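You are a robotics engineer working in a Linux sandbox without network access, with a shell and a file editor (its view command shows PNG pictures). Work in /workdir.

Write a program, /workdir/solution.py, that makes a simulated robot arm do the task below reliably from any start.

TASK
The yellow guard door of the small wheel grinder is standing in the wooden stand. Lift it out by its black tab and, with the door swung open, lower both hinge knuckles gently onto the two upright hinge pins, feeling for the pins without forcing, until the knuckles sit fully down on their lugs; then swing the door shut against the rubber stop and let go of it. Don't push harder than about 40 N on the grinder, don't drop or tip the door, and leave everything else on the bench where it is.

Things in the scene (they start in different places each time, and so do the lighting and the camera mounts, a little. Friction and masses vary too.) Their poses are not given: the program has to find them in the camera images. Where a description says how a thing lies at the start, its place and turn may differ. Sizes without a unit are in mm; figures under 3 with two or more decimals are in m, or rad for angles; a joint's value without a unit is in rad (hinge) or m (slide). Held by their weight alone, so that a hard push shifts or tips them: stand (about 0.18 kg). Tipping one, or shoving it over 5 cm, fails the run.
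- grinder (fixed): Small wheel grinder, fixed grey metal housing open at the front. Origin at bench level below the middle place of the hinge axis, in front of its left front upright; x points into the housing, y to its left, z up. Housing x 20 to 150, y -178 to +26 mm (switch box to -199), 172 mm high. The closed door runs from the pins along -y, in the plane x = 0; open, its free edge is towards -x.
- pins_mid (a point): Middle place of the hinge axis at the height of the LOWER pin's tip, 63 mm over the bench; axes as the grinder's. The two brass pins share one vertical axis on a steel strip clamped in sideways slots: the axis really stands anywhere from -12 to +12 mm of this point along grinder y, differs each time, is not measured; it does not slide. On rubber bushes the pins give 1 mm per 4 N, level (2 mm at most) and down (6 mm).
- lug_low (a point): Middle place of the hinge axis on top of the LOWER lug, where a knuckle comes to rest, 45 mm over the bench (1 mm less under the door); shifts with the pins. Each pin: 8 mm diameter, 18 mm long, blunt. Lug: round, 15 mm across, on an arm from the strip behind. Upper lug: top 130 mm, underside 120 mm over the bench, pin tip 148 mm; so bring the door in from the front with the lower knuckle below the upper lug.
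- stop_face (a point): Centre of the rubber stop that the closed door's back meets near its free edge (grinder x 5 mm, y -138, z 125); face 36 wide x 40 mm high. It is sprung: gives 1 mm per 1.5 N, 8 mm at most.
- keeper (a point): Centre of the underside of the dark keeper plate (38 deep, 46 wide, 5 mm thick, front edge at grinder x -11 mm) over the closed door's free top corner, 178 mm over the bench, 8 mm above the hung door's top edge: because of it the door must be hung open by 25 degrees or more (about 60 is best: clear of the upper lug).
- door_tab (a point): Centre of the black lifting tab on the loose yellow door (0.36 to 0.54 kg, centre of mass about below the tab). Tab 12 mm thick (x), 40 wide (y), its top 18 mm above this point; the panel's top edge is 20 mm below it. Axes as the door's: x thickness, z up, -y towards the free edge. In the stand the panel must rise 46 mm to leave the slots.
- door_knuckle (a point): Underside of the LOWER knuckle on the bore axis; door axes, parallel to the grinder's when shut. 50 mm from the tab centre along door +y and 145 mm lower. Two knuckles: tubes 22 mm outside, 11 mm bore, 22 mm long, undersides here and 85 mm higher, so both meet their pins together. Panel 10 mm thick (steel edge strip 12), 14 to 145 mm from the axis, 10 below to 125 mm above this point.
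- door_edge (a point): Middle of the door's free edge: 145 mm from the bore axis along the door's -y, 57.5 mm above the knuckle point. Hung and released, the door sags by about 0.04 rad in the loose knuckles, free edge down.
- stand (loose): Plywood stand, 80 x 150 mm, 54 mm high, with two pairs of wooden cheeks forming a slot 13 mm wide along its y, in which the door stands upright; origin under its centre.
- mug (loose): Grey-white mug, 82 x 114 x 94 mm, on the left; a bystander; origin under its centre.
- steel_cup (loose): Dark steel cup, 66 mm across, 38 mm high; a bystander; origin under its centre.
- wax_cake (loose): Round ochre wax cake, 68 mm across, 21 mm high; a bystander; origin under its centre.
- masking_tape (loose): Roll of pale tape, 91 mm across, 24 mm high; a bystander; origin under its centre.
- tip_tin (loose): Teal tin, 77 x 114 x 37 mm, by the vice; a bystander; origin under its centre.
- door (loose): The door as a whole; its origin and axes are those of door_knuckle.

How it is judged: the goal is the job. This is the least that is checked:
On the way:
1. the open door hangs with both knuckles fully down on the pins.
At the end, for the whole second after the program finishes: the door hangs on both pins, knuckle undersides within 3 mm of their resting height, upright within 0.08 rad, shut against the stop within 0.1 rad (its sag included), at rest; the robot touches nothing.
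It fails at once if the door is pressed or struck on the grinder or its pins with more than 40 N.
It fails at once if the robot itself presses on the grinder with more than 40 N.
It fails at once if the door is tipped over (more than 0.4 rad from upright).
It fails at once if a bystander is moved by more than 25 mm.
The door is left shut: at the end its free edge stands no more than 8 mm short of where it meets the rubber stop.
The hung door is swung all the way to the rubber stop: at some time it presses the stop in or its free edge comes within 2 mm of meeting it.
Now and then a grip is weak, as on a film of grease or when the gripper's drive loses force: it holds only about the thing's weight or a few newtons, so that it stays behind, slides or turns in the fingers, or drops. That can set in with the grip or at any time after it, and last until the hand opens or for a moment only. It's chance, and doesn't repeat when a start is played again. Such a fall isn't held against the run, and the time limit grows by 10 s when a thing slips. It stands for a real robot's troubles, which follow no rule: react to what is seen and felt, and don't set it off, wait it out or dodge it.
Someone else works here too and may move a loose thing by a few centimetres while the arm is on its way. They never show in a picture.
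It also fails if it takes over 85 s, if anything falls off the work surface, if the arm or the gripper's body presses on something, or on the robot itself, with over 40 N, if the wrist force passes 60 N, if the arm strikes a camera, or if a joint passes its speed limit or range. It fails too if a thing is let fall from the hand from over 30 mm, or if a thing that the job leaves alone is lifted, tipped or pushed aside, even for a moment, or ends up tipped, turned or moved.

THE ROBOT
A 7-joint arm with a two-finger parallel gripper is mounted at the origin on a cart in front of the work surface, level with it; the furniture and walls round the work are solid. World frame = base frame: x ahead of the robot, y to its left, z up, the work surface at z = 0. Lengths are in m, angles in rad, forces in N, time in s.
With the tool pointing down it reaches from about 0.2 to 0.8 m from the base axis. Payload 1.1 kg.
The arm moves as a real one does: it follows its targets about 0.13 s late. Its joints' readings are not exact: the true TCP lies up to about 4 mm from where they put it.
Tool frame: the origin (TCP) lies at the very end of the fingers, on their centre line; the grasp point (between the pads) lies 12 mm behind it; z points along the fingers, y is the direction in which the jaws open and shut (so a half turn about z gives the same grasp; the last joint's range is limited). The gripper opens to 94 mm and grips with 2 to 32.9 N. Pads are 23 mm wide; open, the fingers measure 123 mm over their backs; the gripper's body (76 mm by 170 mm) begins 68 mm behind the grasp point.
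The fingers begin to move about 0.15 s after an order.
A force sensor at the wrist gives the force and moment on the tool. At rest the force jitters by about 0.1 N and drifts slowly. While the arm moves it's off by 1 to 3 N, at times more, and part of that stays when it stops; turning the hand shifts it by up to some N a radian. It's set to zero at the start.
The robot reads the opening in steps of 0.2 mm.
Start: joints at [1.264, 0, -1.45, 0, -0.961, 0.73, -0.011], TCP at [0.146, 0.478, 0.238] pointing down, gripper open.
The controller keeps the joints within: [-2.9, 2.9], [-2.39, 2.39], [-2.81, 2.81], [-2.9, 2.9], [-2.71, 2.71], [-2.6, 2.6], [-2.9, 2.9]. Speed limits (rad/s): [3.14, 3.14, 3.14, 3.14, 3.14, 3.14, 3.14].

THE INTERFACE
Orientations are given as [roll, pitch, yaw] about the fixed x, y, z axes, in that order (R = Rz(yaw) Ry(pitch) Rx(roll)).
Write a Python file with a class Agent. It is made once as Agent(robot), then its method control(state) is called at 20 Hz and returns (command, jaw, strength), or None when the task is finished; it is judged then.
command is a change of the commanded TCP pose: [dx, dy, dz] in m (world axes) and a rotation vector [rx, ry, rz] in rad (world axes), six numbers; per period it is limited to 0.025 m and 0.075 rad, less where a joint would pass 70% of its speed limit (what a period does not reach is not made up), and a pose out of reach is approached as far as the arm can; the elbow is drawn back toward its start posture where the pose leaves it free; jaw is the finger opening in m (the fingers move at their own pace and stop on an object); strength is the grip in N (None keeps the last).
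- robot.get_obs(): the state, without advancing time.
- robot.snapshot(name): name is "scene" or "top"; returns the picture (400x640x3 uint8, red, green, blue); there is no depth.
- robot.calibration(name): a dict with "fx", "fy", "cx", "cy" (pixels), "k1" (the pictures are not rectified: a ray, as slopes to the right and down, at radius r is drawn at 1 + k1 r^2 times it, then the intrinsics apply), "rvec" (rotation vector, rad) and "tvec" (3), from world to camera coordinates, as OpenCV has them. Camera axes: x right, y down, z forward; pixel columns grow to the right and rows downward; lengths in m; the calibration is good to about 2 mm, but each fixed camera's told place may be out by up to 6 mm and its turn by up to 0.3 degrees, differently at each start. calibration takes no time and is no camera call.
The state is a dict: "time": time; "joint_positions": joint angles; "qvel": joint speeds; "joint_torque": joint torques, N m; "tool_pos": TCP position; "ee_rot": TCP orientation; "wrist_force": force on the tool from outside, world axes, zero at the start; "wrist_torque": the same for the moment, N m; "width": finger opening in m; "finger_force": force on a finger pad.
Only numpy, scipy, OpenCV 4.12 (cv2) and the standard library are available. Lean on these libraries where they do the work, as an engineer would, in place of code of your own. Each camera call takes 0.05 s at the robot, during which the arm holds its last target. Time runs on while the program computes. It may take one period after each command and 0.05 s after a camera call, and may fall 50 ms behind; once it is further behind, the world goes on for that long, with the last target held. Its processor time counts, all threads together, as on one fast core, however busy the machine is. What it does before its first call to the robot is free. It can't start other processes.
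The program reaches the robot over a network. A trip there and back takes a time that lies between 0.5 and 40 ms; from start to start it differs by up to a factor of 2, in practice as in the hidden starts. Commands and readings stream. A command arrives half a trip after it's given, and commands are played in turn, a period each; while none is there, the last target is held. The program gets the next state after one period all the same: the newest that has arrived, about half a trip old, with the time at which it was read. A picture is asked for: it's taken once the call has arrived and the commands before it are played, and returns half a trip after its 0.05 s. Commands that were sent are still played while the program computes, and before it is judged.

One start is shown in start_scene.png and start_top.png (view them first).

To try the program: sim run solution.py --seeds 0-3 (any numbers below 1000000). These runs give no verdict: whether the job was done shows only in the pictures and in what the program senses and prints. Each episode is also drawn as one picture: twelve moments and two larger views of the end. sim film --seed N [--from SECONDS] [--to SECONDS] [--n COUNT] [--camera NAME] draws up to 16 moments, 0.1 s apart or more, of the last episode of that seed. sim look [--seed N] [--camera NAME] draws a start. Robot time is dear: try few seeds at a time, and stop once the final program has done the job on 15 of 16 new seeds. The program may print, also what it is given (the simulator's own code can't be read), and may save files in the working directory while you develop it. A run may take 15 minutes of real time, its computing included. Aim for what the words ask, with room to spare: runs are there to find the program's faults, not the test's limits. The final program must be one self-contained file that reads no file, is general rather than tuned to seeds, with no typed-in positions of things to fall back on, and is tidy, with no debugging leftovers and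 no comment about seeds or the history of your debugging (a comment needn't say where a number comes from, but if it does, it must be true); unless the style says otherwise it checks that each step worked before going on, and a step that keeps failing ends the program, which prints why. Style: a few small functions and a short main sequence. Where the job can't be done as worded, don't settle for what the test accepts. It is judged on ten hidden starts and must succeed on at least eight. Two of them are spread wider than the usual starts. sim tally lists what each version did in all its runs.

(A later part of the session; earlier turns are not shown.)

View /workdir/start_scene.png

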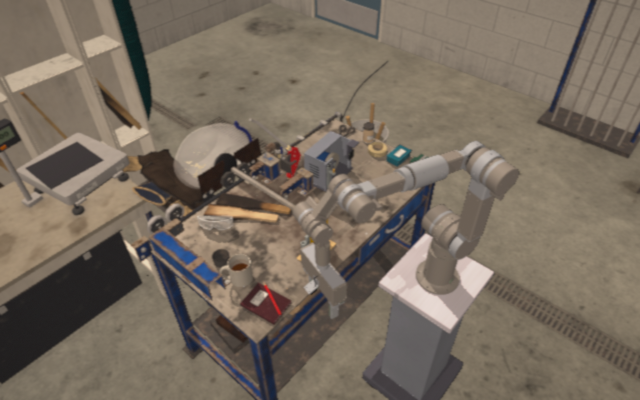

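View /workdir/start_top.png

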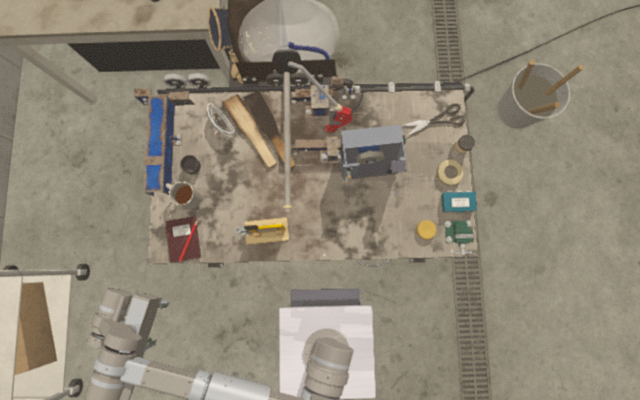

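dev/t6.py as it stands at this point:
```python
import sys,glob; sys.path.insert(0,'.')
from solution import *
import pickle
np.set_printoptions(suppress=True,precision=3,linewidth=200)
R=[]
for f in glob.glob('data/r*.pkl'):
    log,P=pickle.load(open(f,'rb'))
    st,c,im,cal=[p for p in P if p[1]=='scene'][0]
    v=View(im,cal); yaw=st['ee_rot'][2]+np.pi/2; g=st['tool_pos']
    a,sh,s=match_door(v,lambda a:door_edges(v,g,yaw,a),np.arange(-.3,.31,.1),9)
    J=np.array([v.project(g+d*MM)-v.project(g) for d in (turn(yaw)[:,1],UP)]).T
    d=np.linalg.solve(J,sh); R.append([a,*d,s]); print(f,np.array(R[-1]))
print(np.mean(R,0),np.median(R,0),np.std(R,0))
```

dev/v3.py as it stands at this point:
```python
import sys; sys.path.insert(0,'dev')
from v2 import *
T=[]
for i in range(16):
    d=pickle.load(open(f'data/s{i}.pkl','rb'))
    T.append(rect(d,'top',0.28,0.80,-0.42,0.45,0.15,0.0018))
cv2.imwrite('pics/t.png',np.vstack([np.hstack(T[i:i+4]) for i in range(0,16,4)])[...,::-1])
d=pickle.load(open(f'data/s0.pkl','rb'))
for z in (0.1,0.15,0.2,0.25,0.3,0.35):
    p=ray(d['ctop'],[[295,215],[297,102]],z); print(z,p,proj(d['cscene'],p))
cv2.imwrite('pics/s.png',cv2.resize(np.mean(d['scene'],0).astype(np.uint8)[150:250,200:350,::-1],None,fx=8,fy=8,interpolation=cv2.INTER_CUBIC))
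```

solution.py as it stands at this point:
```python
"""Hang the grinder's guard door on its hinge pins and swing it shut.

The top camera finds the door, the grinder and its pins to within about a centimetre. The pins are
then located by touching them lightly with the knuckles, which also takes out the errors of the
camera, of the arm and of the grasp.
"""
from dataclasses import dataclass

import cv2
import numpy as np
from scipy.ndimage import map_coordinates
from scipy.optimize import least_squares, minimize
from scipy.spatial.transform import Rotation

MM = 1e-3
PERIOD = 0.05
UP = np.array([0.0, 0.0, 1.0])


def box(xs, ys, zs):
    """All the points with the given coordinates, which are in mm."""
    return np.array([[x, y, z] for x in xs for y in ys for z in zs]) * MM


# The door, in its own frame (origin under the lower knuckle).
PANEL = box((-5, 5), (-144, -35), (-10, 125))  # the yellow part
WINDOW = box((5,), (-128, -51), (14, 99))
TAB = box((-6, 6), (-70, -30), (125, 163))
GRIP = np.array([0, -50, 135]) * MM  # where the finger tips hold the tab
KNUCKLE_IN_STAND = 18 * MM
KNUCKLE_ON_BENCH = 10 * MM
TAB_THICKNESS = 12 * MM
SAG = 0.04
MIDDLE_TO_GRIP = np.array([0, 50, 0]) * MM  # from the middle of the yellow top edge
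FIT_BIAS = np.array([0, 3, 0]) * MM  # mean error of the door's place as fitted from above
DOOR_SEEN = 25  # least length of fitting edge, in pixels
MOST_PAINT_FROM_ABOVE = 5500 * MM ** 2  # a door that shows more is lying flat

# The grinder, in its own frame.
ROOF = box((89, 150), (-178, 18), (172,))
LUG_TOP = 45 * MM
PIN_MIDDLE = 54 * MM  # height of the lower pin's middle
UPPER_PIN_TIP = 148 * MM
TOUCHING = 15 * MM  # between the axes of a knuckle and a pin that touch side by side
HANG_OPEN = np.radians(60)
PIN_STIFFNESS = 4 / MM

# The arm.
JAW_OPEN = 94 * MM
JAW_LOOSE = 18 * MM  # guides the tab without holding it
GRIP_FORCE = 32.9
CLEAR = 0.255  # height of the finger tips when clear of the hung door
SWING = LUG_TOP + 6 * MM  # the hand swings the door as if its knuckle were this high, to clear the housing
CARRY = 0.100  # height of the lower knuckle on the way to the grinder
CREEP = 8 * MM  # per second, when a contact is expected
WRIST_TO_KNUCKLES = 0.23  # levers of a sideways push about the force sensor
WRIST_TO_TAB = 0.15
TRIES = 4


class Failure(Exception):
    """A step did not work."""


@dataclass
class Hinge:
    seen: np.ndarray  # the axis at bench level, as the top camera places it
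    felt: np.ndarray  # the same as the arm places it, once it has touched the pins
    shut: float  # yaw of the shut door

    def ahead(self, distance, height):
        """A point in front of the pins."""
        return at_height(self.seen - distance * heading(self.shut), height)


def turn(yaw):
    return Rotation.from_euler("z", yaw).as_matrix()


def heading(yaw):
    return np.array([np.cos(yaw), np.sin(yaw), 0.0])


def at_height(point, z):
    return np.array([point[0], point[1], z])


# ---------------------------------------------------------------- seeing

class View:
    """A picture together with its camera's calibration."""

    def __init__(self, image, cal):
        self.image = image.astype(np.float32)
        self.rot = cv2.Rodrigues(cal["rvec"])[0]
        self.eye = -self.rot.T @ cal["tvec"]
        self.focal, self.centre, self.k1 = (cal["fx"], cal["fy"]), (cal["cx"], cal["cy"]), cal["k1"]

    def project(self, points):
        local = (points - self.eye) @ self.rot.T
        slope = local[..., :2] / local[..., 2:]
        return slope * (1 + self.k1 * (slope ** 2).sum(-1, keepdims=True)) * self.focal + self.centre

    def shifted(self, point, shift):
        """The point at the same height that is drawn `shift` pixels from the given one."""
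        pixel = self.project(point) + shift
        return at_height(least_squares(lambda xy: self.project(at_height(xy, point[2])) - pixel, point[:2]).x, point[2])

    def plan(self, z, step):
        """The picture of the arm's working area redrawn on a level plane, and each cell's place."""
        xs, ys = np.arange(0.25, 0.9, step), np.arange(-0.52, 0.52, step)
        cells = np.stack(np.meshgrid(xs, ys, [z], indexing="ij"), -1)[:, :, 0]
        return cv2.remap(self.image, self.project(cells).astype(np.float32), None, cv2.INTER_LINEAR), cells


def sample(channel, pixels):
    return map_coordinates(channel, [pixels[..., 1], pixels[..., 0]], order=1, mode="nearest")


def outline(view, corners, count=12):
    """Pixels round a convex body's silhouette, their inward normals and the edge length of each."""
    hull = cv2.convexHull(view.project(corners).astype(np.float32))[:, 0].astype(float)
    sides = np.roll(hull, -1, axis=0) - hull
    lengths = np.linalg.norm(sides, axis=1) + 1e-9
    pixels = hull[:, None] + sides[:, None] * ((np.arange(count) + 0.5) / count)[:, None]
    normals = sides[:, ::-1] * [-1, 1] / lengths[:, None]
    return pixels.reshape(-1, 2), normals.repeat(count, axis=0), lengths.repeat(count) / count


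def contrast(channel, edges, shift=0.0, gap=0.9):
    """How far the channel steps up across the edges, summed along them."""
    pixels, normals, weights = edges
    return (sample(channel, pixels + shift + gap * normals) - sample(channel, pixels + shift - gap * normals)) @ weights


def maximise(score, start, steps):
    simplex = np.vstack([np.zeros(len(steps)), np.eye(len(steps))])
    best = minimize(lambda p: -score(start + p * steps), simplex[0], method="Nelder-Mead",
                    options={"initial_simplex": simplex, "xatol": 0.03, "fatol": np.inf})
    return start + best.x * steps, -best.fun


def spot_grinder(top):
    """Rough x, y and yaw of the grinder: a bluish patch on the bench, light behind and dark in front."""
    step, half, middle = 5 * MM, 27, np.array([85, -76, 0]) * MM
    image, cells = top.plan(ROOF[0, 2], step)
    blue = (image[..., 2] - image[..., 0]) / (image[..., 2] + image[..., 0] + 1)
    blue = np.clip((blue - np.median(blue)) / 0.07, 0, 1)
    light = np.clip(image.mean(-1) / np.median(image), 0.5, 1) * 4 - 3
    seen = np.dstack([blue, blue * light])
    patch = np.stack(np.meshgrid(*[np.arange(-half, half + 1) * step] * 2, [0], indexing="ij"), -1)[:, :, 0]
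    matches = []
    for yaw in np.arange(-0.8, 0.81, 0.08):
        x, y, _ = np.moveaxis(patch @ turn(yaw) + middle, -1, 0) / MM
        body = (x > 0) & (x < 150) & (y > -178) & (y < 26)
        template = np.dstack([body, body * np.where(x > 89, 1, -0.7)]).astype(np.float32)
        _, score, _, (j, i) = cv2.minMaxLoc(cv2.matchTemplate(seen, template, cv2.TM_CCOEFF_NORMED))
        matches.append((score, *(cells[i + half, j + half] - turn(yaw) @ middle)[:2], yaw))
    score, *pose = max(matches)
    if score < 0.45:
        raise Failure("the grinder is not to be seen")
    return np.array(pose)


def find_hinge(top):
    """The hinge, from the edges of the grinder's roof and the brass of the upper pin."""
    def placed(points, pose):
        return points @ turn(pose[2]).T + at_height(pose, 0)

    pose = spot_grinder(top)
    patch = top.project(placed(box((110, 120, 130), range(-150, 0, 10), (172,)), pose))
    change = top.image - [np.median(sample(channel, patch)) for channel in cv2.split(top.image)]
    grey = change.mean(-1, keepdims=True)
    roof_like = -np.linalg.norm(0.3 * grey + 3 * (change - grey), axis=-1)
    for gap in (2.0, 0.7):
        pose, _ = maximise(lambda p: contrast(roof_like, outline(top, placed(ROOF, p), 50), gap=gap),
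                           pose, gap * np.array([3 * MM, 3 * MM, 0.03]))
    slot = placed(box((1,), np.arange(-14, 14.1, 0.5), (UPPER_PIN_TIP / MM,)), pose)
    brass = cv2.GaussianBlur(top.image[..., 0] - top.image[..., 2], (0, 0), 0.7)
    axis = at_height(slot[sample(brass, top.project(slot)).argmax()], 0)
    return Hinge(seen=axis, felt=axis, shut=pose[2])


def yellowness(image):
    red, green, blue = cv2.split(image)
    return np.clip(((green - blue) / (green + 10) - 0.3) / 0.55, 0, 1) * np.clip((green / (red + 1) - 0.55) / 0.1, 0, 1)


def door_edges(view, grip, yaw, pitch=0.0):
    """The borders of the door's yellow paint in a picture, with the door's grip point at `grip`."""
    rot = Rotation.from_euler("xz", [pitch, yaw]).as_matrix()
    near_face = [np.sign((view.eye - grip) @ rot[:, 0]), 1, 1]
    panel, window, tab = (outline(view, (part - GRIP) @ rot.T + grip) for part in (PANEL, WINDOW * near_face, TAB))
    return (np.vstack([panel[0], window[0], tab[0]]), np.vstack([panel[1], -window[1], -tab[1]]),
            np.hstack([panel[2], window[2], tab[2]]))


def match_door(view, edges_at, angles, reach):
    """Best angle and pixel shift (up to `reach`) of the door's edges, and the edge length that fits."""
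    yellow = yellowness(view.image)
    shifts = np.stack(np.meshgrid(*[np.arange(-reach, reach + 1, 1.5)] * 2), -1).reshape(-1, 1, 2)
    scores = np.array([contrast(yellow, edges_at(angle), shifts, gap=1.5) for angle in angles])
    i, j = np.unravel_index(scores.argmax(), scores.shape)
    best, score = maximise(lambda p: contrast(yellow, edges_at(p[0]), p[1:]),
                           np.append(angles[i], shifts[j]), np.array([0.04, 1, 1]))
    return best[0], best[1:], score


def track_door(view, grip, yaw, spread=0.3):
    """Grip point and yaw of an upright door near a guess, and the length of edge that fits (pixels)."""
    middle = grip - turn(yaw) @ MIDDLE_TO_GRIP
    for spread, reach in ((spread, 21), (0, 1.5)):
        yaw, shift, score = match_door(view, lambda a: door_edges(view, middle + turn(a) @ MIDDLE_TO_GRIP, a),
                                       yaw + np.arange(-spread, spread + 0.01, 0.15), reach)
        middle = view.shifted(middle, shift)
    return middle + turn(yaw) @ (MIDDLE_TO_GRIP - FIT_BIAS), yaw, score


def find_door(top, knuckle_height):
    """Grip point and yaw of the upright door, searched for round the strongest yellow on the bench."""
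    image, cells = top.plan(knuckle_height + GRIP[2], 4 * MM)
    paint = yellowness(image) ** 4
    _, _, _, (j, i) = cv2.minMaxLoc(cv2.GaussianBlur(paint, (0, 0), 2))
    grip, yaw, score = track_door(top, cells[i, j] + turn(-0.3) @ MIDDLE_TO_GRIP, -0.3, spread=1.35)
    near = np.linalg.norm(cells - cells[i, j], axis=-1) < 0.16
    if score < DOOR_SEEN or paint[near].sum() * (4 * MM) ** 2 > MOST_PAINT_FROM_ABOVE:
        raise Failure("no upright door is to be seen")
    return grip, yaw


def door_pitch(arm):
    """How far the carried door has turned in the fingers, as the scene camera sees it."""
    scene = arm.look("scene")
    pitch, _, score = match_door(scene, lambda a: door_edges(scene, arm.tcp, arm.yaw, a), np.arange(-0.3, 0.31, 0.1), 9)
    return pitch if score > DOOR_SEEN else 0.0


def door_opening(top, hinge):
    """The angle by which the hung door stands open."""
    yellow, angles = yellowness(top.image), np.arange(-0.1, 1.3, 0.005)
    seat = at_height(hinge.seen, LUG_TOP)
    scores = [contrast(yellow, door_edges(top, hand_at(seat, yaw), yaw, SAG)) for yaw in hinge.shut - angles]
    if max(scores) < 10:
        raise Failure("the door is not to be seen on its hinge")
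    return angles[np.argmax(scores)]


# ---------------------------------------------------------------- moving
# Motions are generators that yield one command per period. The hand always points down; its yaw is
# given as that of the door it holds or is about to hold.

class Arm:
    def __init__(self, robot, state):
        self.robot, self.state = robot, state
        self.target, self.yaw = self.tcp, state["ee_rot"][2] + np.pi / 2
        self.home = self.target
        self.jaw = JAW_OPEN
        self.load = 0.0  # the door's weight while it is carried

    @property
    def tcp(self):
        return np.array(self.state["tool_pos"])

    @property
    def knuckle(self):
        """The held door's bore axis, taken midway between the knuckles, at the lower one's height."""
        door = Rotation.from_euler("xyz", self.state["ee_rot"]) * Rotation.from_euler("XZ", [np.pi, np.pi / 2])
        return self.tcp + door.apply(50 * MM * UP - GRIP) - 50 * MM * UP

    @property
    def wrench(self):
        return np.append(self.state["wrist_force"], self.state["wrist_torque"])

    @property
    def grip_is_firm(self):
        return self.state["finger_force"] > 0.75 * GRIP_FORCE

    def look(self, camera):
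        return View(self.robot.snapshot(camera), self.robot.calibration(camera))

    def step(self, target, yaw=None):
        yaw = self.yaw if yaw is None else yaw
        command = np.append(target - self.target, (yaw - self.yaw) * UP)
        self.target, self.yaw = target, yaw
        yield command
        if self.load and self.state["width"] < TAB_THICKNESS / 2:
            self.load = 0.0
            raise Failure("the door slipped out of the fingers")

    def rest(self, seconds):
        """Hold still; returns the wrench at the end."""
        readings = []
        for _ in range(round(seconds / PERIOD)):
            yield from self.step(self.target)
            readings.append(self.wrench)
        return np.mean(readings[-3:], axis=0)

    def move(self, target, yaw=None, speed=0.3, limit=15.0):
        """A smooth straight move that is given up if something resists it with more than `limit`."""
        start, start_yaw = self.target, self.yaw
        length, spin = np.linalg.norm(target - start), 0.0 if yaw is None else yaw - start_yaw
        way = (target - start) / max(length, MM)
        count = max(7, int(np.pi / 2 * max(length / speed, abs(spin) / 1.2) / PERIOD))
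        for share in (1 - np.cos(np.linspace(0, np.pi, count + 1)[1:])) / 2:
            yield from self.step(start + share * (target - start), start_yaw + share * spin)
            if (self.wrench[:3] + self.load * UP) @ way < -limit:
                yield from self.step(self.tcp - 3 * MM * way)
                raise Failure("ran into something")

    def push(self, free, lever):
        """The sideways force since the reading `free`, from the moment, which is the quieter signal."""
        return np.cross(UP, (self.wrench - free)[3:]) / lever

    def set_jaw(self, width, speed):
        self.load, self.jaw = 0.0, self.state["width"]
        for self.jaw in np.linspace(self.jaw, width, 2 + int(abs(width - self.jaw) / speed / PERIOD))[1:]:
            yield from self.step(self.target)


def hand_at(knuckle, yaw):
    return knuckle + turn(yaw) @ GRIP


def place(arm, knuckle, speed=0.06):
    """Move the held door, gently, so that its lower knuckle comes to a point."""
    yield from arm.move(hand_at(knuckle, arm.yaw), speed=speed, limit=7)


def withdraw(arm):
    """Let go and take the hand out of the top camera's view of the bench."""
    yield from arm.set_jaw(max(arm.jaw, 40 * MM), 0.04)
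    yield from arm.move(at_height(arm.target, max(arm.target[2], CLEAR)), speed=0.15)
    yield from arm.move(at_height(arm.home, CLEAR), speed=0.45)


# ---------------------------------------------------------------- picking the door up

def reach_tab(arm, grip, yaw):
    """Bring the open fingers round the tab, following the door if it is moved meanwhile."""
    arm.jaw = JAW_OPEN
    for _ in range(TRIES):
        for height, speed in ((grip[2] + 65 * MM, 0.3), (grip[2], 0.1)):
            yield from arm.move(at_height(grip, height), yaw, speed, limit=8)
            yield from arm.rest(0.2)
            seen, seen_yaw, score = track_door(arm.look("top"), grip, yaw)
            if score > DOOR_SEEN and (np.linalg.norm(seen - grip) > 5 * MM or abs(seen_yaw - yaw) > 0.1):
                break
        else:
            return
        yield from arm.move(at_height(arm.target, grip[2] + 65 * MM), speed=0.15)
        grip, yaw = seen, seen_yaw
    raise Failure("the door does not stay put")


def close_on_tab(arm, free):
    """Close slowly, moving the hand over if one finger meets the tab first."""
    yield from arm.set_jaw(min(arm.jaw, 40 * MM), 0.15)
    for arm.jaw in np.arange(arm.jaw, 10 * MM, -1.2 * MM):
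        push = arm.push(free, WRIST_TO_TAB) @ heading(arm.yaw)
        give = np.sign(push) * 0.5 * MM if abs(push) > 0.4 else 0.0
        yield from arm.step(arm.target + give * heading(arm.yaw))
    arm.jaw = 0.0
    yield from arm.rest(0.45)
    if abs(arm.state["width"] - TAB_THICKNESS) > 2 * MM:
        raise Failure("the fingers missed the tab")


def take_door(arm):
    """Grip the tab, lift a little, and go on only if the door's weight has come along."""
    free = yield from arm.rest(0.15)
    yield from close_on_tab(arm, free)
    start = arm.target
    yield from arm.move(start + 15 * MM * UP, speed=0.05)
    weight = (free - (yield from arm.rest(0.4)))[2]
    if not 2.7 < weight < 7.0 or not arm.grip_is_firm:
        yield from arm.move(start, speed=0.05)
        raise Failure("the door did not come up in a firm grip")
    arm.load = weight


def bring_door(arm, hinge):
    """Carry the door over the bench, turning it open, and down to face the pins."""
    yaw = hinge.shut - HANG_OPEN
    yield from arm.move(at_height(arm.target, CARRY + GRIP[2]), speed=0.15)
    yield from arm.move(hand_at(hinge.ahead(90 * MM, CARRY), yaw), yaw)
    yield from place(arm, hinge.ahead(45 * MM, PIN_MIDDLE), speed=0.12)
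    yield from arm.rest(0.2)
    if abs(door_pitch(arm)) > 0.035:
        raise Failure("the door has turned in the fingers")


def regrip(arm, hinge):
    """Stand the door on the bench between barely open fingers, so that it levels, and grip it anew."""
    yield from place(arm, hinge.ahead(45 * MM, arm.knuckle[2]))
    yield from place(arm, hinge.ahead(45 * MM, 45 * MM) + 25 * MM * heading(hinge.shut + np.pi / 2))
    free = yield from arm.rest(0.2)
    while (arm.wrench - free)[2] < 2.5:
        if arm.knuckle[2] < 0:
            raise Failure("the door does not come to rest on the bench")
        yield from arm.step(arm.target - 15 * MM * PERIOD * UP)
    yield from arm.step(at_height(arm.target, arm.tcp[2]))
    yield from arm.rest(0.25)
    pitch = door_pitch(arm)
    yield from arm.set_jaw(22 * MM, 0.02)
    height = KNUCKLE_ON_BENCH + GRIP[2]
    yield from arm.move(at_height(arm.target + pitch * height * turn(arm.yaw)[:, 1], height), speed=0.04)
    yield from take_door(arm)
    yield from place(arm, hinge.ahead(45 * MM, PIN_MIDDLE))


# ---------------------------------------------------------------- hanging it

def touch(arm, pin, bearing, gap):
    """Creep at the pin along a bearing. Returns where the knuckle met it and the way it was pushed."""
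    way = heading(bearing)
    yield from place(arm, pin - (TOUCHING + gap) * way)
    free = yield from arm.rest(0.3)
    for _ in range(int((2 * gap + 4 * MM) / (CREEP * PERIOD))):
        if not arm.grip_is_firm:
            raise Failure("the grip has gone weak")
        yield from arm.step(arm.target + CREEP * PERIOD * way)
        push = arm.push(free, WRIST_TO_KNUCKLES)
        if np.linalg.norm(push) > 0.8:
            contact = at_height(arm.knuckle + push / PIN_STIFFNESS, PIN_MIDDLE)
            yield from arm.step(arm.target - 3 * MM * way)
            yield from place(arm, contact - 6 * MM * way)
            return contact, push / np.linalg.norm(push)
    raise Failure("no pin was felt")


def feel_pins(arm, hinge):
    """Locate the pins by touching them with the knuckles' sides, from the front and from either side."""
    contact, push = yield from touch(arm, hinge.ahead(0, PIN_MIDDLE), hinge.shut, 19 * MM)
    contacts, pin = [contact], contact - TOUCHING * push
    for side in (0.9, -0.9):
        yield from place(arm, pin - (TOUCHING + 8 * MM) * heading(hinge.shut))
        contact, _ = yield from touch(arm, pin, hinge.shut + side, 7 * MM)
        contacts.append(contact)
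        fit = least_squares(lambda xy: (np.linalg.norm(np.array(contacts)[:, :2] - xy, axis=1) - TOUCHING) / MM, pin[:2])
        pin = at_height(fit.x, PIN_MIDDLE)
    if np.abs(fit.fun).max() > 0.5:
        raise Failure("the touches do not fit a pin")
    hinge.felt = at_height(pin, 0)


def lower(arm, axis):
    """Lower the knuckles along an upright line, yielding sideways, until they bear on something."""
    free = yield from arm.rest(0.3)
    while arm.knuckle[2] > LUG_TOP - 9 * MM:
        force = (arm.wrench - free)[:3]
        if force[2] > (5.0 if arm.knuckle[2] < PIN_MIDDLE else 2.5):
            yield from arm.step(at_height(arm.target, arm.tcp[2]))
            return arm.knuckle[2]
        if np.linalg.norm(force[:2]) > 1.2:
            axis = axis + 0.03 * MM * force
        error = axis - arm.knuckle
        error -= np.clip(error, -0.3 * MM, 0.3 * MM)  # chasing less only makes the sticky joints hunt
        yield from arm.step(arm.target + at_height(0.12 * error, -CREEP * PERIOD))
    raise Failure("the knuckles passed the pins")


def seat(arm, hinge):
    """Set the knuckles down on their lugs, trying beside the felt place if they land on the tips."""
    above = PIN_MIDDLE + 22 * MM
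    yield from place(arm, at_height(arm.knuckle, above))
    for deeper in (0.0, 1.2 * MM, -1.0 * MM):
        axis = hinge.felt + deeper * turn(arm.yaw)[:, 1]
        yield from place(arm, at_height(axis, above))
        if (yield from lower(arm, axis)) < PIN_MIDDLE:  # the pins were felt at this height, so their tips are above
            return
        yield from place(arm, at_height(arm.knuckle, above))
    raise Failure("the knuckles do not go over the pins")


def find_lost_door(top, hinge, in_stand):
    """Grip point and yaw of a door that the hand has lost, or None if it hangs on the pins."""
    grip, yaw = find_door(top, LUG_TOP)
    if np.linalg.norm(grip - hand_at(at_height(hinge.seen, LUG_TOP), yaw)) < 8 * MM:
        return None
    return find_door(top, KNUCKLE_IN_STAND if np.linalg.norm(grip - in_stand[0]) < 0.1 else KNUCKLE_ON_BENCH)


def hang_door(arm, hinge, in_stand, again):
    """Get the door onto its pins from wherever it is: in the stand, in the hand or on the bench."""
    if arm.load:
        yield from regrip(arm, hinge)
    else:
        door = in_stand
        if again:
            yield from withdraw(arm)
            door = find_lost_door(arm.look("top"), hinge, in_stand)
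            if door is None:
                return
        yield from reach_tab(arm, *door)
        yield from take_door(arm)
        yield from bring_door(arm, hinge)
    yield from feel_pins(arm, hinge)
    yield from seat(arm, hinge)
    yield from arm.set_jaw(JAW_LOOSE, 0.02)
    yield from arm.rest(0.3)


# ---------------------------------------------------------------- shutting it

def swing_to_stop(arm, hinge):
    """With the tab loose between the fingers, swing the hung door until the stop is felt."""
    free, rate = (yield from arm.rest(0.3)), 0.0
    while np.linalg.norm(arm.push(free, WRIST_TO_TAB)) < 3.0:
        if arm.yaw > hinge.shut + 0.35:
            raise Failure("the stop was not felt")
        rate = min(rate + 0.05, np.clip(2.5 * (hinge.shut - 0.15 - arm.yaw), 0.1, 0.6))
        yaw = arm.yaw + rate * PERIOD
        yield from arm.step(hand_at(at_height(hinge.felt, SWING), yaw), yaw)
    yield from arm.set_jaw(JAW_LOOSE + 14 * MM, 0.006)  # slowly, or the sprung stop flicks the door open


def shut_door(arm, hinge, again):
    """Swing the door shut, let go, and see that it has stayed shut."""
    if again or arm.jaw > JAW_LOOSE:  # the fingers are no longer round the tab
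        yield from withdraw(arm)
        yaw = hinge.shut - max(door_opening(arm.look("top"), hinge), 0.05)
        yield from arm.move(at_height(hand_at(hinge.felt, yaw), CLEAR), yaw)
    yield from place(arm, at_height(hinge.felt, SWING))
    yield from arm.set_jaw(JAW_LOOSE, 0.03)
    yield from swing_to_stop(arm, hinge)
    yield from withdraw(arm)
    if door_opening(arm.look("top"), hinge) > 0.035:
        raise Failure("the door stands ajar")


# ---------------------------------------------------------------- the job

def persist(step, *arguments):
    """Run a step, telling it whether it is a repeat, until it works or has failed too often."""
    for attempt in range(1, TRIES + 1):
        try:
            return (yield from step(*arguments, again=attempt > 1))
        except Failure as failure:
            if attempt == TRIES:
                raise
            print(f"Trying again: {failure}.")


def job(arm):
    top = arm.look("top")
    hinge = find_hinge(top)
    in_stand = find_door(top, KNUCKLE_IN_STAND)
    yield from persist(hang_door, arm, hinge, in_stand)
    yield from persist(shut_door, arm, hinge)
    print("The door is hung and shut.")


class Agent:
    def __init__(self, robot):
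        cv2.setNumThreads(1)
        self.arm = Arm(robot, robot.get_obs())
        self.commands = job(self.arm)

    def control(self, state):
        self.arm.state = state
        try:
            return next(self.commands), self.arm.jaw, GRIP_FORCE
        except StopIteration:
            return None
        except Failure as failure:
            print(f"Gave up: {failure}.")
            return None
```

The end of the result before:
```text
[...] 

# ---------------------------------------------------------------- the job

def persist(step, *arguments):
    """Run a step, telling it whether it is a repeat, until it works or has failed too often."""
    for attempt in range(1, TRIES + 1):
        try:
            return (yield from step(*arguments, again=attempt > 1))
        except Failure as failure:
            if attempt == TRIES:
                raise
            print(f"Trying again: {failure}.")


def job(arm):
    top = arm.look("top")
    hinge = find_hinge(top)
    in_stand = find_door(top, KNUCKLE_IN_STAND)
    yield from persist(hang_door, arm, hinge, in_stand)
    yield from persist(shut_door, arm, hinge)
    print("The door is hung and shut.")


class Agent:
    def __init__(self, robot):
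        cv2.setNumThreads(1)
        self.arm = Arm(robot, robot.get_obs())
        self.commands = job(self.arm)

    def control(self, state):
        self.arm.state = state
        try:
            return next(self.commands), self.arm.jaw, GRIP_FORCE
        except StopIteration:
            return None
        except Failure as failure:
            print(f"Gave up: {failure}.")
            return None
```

```bash
cd /workdir; python3 - <<'E'
s=open('solution.py').read()
s=s.replace('''        contacts.append(contact)
        fit = least_squares(lambda xy: (np.linalg.norm(np.array(contacts)[:, :2] - xy, axis=1) - TOUCHING) / MM, pin[:2])
''','''        contacts = np.vstack([contacts, contact[:2]])
        fit = least_squares(lambda xy: (np.linalg.norm(contacts - xy, axis=1) - TOUCHING) / MM, pin[:2])
''').replace("contacts, pin = [contact], contact","contacts, pin = contact[:2], contact")
s=s.replace("if np.abs(fit.fun).max() > 0.5:","if np.abs(fit.fun).max() > 0.5:  # mm")
s=s.replace("def find_lost_door","def find_lost_door")
open('solution.py','w').write(s)
E
cat > dev/t7.py <<'E'
import sys,glob; sys.path.insert(0,'.')
from solution import *
import pickle
for f in sorted(glob.glob('data/r*.pkl')):
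    log,P=pickle.load(open(f,'rb')); top=View(*P[0][2:])
    im,c=top.plan(.153,.004); p=cv2.GaussianBlur(yellowness(im)**4,(0,0),2)
    i=np.unravel_index(p.argmax(),p.shape); far=np.linalg.norm(c-c[i],axis=-1)>.14
    j=np.unravel_index((p*far).argmax(),p.shape)
    h=find_hinge(top); last=View(*P[-1][2:])
    sc=max(contrast(yellowness(last.image),door_edges(last,hand_at(at_height(h.seen,LUG_TOP),y),y,SAG)) for y in h.shut+np.arange(-.05,.05,.005))
    print(f,round(float(p.max()),2),round(float(p[j]),2),c[j].round(2),round(sc))
E
python3 dev/t7.py
```

```text
data/r10093.pkl 0.53 0.01 [ 0.43 -0.31  0.15] 48
data/r11443.pkl 0.52 0.01 [ 0.38 -0.32  0.15] 47
data/r11969.pkl 0.66 0.01 [ 0.39 -0.33  0.15] 56
data/r12475.pkl 0.55 0.02 [ 0.41 -0.33  0.15] 58
data/r12559.pkl 0.36 0.0 [ 0.4  -0.3   0.15] 33
data/r13664.pkl 0.54 0.02 [ 0.37 -0.3   0.15] 54
data/r15862.pkl 0.51 0.0 [ 0.43 -0.31  0.15] 39
data/r16133.pkl 0.46 0.01 [ 0.38 -0.3   0.15] 46
data/r16602.pkl 0.51 0.01 [ 0.4  -0.3   0.15] 53
data/r19841.pkl 0.31 0.01 [ 0.39 -0.3   0.15] 47
data/r19843.pkl 0.56 0.01 [ 0.42 -0.34  0.15] 62
data/r2036.pkl 0.53 0.01 [ 0.38 -0.3   0.15] 51
data/r20740.pkl 0.51 0.01 [ 0.43 -0.31  0.15] 51
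data/r21448.pkl 0.4 0.0 [ 0.35 -0.31  0.15] 33
data/r23511.pkl 0.45 0.02 [ 0.44 -0.3   0.15] 36
data/r25428.pkl 0.49 0.02 [ 0.4  -0.3   0.15] 42
data/r2723.pkl 0.37 0.0 [ 0.38 -0.19  0.15] 61
data/r28113.pkl 0.47 0.0 [ 0.41 -0.3   0.15] 35
data/r28887.pkl 0.52 0.01 [ 0.43 -0.29  0.15] 58
data/r8305.pkl 0.5 0.01 [ 0.41 -0.3   0.15] 52
```

```bash
cd /workdir; sed -i 's/    if score < DOOR_SEEN or paint/    if score < DOOR_SEEN \/ 2 or paint/' solution.py; sim run solution.py --seeds 100-107
```

```text
seed 100: ran (41.77 s, 1.51 s of it while the program computed)
  peaks (forces smoothed over 0.04 s; joint_speed as a share of its limit): {'wrist_N': 5.48, 'joint_speed': 0.36}
  printed:
    The door is hung and shut.
seed 101: ran (39.98 s, 0.66 s of it while the program computed)
  peaks (forces smoothed over 0.04 s; joint_speed as a share of its limit): {'wrist_N': 5.23, 'joint_speed': 0.39}
  printed:
    The door is hung and shut.
seed 102: ran (39.18 s, 1.04 s of it while the program computed)
  peaks (forces smoothed over 0.04 s; joint_speed as a share of its limit): {'wrist_N': 9.02, 'joint_speed': 0.38}
  printed:
    The door is hung and shut.
seed 103: ran (39.35 s, 0.89 s of it while the program computed)
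  peaks (forces smoothed over 0.04 s; joint_speed as a share of its limit): {'wrist_N': 4.87, 'joint_speed': 0.4}
  printed:
    The door is hung and shut.
seed 104: ran (41.78 s, 1.91 s of it while the program computed)
  peaks (forces smoothed over 0.04 s; joint_speed as a share of its limit): {'wrist_N': 5.78, 'joint_speed': 0.36}
  printed:
    The door is hung and shut.
seed 105: ran (39.34 s, 1.32 s of it while the program computed)
  peaks (forces smoothed over 0.04 s; joint_speed as a share of its limit): {'wrist_N': 12.39, 'joint_speed': 0.36}
  printed:
    The door is hung and shut.
seed 106: ran (40.86 s, 1.49 s of it while the program computed)
  peaks (forces smoothed over 0.04 s; joint_speed as a share of its limit): {'wrist_N': 5.34, 'joint_speed': 0.37}
  printed:
    The door is hung and shut.
seed 107: ran (40.08 s, 1.23 s of it while the program computed)
  peaks (forces smoothed over 0.04 s; joint_speed as a share of its limit): {'wrist_N': 5.01, 'joint_speed': 0.37}
  printed:
    The door is hung and shut.
seed 100 drawn, picture: /workdir/pics/film_48_100.png
seed 101 drawn, picture: /workdir/pics/film_48_101.png
seed 102 drawn, picture: /workdir/pics/film_48_102.png
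seed 103 drawn, picture: /workdir/pics/film_48_103.png
seed 104 drawn, picture: /workdir/pics/film_48_104.png
seed 105 drawn, picture: /workdir/pics/film_48_105.png
seed 106 drawn, picture: /workdir/pics/film_48_106.png
seed 107 drawn, picture: /workdir/pics/film_48_107.png
8 run
```

```bash
cd /workdir; sim run solution.py --seeds 108-115 | grep -v drawn; cat > dev/m.py <<'E'
import cv2,glob,numpy as np
T=[]
for s in range(100,116):
    im=cv2.imread(glob.glob(f'pics/film_*_{s}.png')[0]); t=cv2.resize(im[810:990,120:450],None,fx=1.5,fy=1.5,interpolation=cv2.INTER_CUBIC); cv2.putText(t,str(s),(5,20),0,.7,(0,0,255),2); T.append(t)
cv2.imwrite('pics/t.png',np.vstack([np.hstack(T[i:i+4]) for i in range(0,16,4)]))
E
python3 dev/m.py; sim tally
```

View /workdir/pics/t.png

```text
seed 108: ran (39.84 s, 0.73 s of it while the program computed)
  peaks (forces smoothed over 0.04 s; joint_speed as a share of its limit): {'wrist_N': 5.1, 'joint_speed': 0.37}
  printed:
    The door is hung and shut.
seed 109: ran (39.94 s, 0.72 s of it while the program computed)
  peaks (forces smoothed over 0.04 s; joint_speed as a share of its limit): {'wrist_N': 5.57, 'joint_speed': 0.37}
  printed:
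    The door is hung and shut.
seed 110: ran (41.17 s, 0.67 s of it while the program computed)
  peaks (forces smoothed over 0.04 s; joint_speed as a share of its limit): {'wrist_N': 4.46, 'joint_speed': 0.36}
  printed:
    The door is hung and shut.
seed 111: ran (40.01 s, 0.89 s of it while the program computed)
  peaks (forces smoothed over 0.04 s; joint_speed as a share of its limit): {'wrist_N': 5.23, 'joint_speed': 0.39}
  printed:
    The door is hung and shut.
seed 112: ran (39.25 s, 0.64 s of it while the program computed)
  peaks (forces smoothed over 0.04 s; joint_speed as a share of its limit): {'wrist_N': 6.2, 'joint_speed': 0.39}
  printed:
    The door is hung and shut.
seed 113: ran (39.52 s, 0.64 s of it while the program computed)
  peaks (forces smoothed over 0.04 s; joint_speed as a share of its limit): {'wrist_N': 7.07, 'joint_speed': 0.39}
  printed:
    The door is hung and shut.
seed 114: ran (41.04 s, 0.71 s of it while the program computed)
  peaks (forces smoothed over 0.04 s; joint_speed as a share of its limit): {'wrist_N': 6.2, 'joint_speed': 0.38}
  printed:
    The door is hung and shut.
seed 115: ran (39.96 s, 0.84 s of it while the program computed)
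  peaks (forces smoothed over 0.04 s; joint_speed as a share of its limit): {'wrist_N': 5.21, 'joint_speed': 0.37}
  printed:
    The door is hung and shut.
8 run
version 1, dev/grab.py: 4 runs, on seeds 0-3; peak wrist force 0 N, highest fall 0 mm, largest shift of a thing to be left alone 0 mm
version 2, dev/grab.py: 12 runs, on seeds 4-15; peak wrist force 0 N, highest fall 0 mm, largest shift of a thing to be left alone 0 mm
version 3, dev/x1.py: 2 runs, on seeds 0-1; peak wrist force 8 N, highest fall 0 mm, largest shift of a thing to be left alone 5 mm
version 4, dev/logged.py: 3 runs, on seeds 0,5,10; peak wrist force 6 N, highest fall 0 mm, largest shift of a thing to be left alone 7 mm
version 5, dev/logged.py: 8 runs, on seeds 1-4,6-9; peak wrist force 12 N, highest fall 0 mm, largest shift of a thing to be left alone 9 mm
version 6, dev/inj.py: 1 runs, on seeds 1; peak wrist force 8 N, highest fall 0 mm, largest shift of a thing to be left alone 5 mm
version 7, dev/inj.py: 1 runs, on seeds 11; peak wrist force 8 N, highest fall 0 mm, largest shift of a thing to be left alone 13 mm
version 8, dev/inj.py: 1 runs, on seeds 11; peak wrist force 8 N, highest fall 0 mm, largest shift of a thing to be left alone 13 mm
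version 9, dev/logged.py: 8 runs, on seeds 12-19; peak wrist force 6 N, highest fall 1 mm, largest shift of a thing to be left alone 19 mm
version 10, solution.py as it stands: 16 runs, on seeds 100-115; peak wrist force 12 N, highest fall 0 mm, largest shift of a thing to be left alone 8 mm
```

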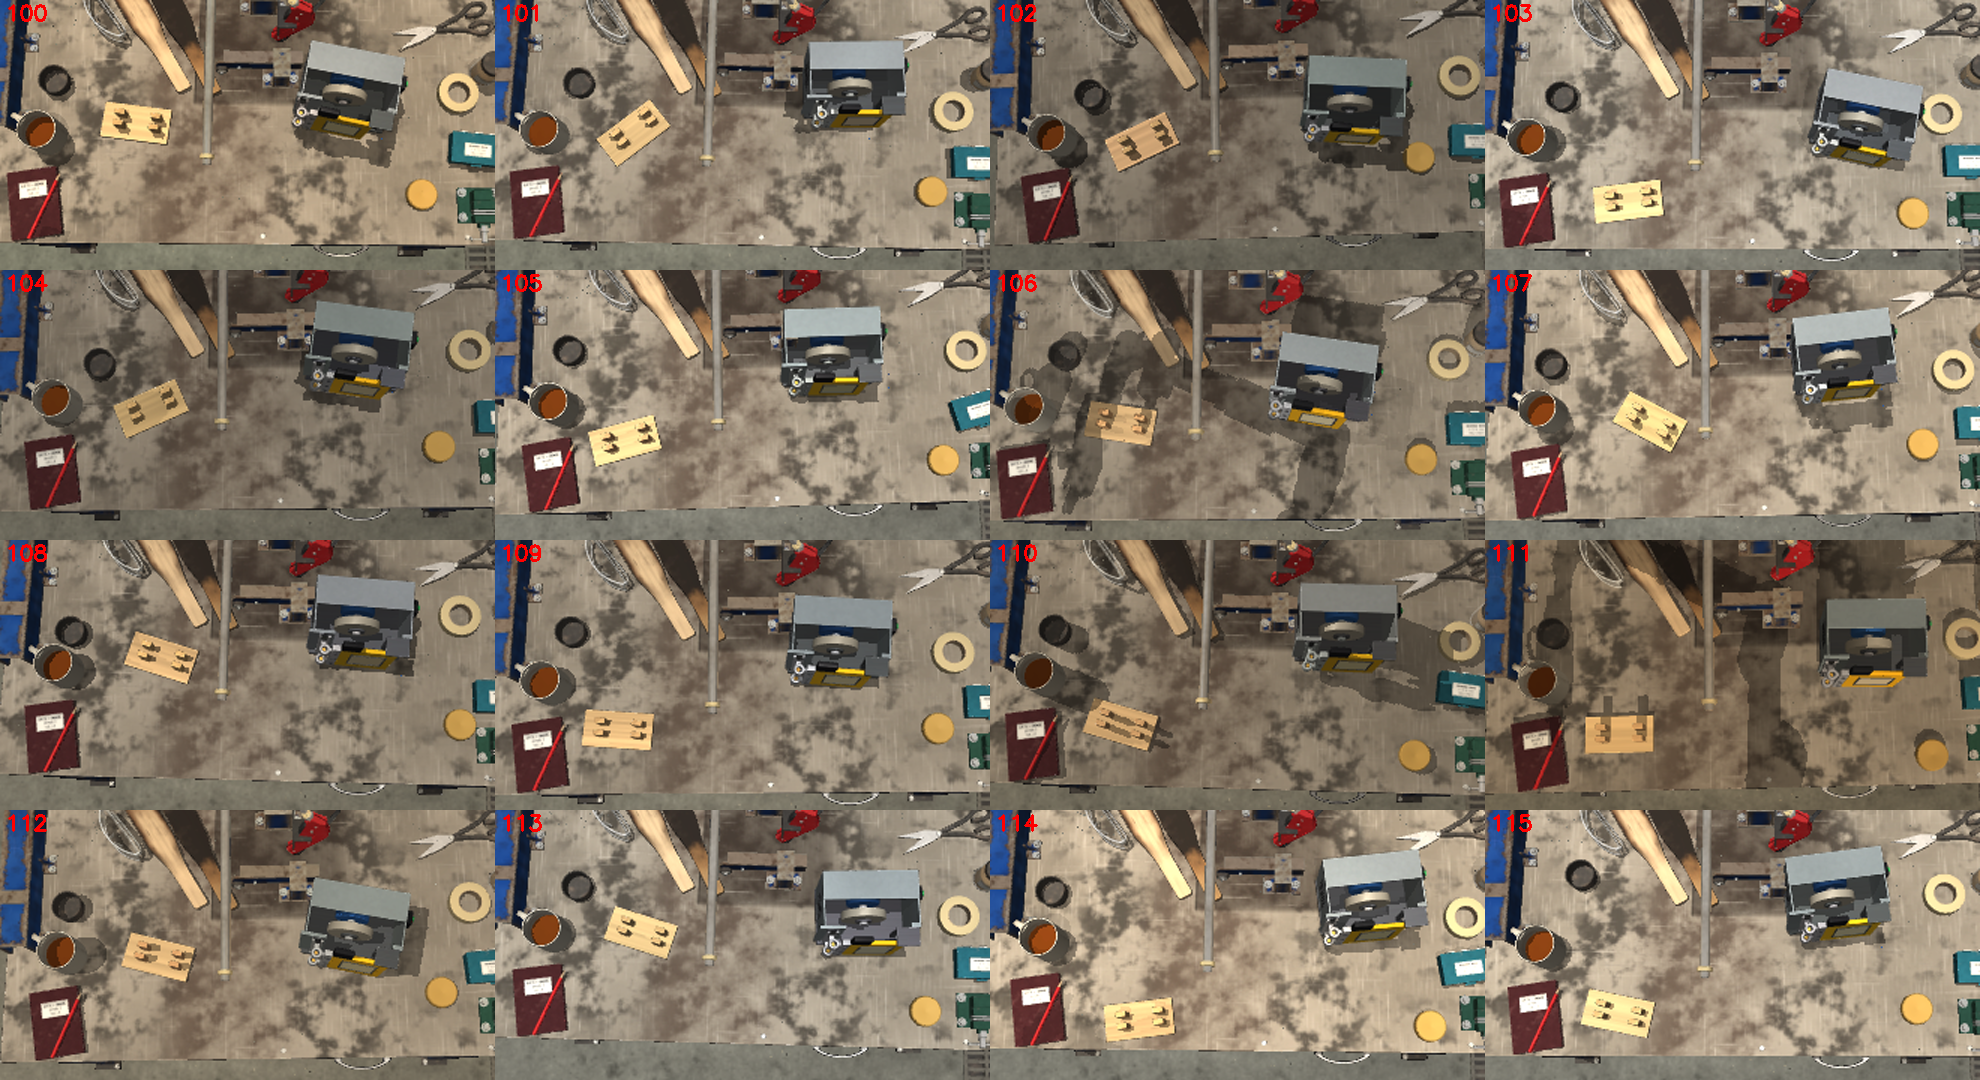

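```bash
cd /workdir; cat > dev/t8.py <<'E'
import pickle,cv2,numpy as np
T=[]
for f in '2036 10093 28113 11969 21448 11443 23511 28887 19841'.split():
    log,P=pickle.load(open(f'data/r{f}.pkl','rb'))
    a,b=(cv2.cvtColor(P[k][2],cv2.COLOR_RGB2GRAY)[110:280,150:490] for k in (0,-1))
    t=cv2.resize(np.dstack([a,a,b]),None,fx=1.9,fy=1.9,interpolation=cv2.INTER_CUBIC); cv2.putText(t,f,(5,20),0,.7,(0,255,255),2); T.append(t)
cv2.imwrite('pics/t.png',np.vstack([np.hstack(T[i:i+3]) for i in range(0,9,3)]))
E
python3 dev/t8.py
```

View /workdir/pics/t.png

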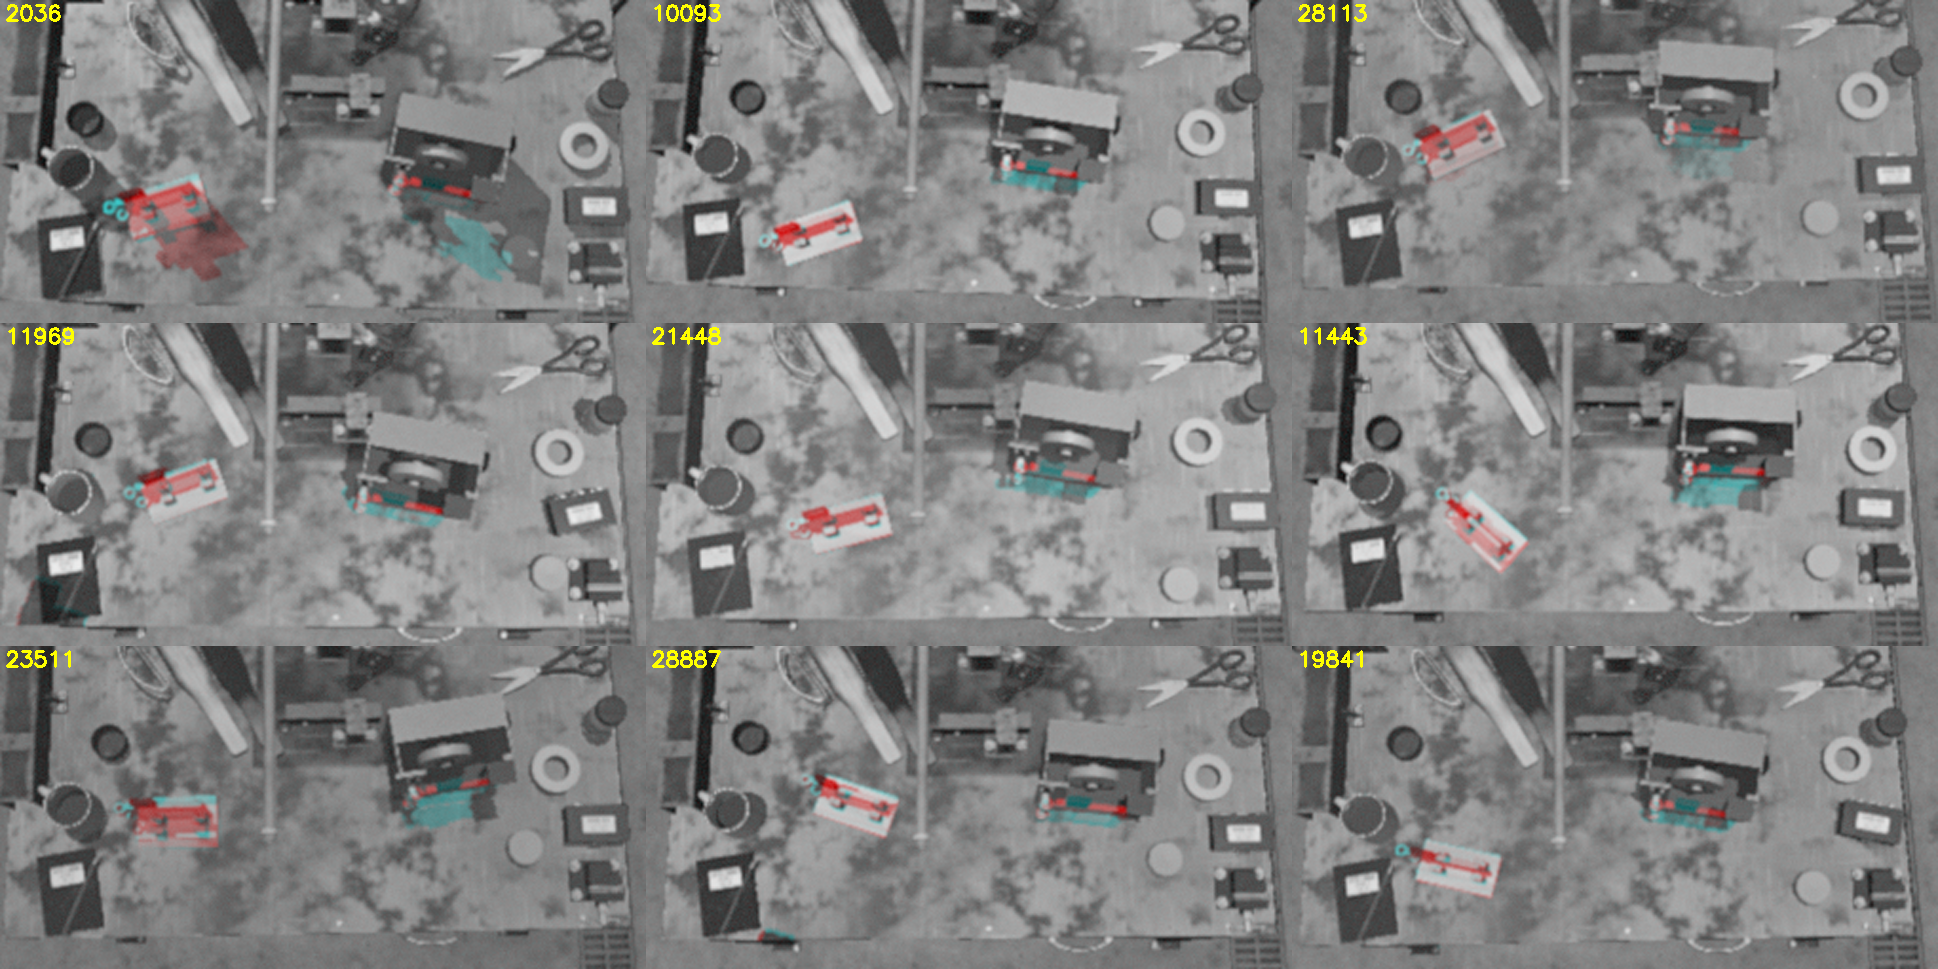

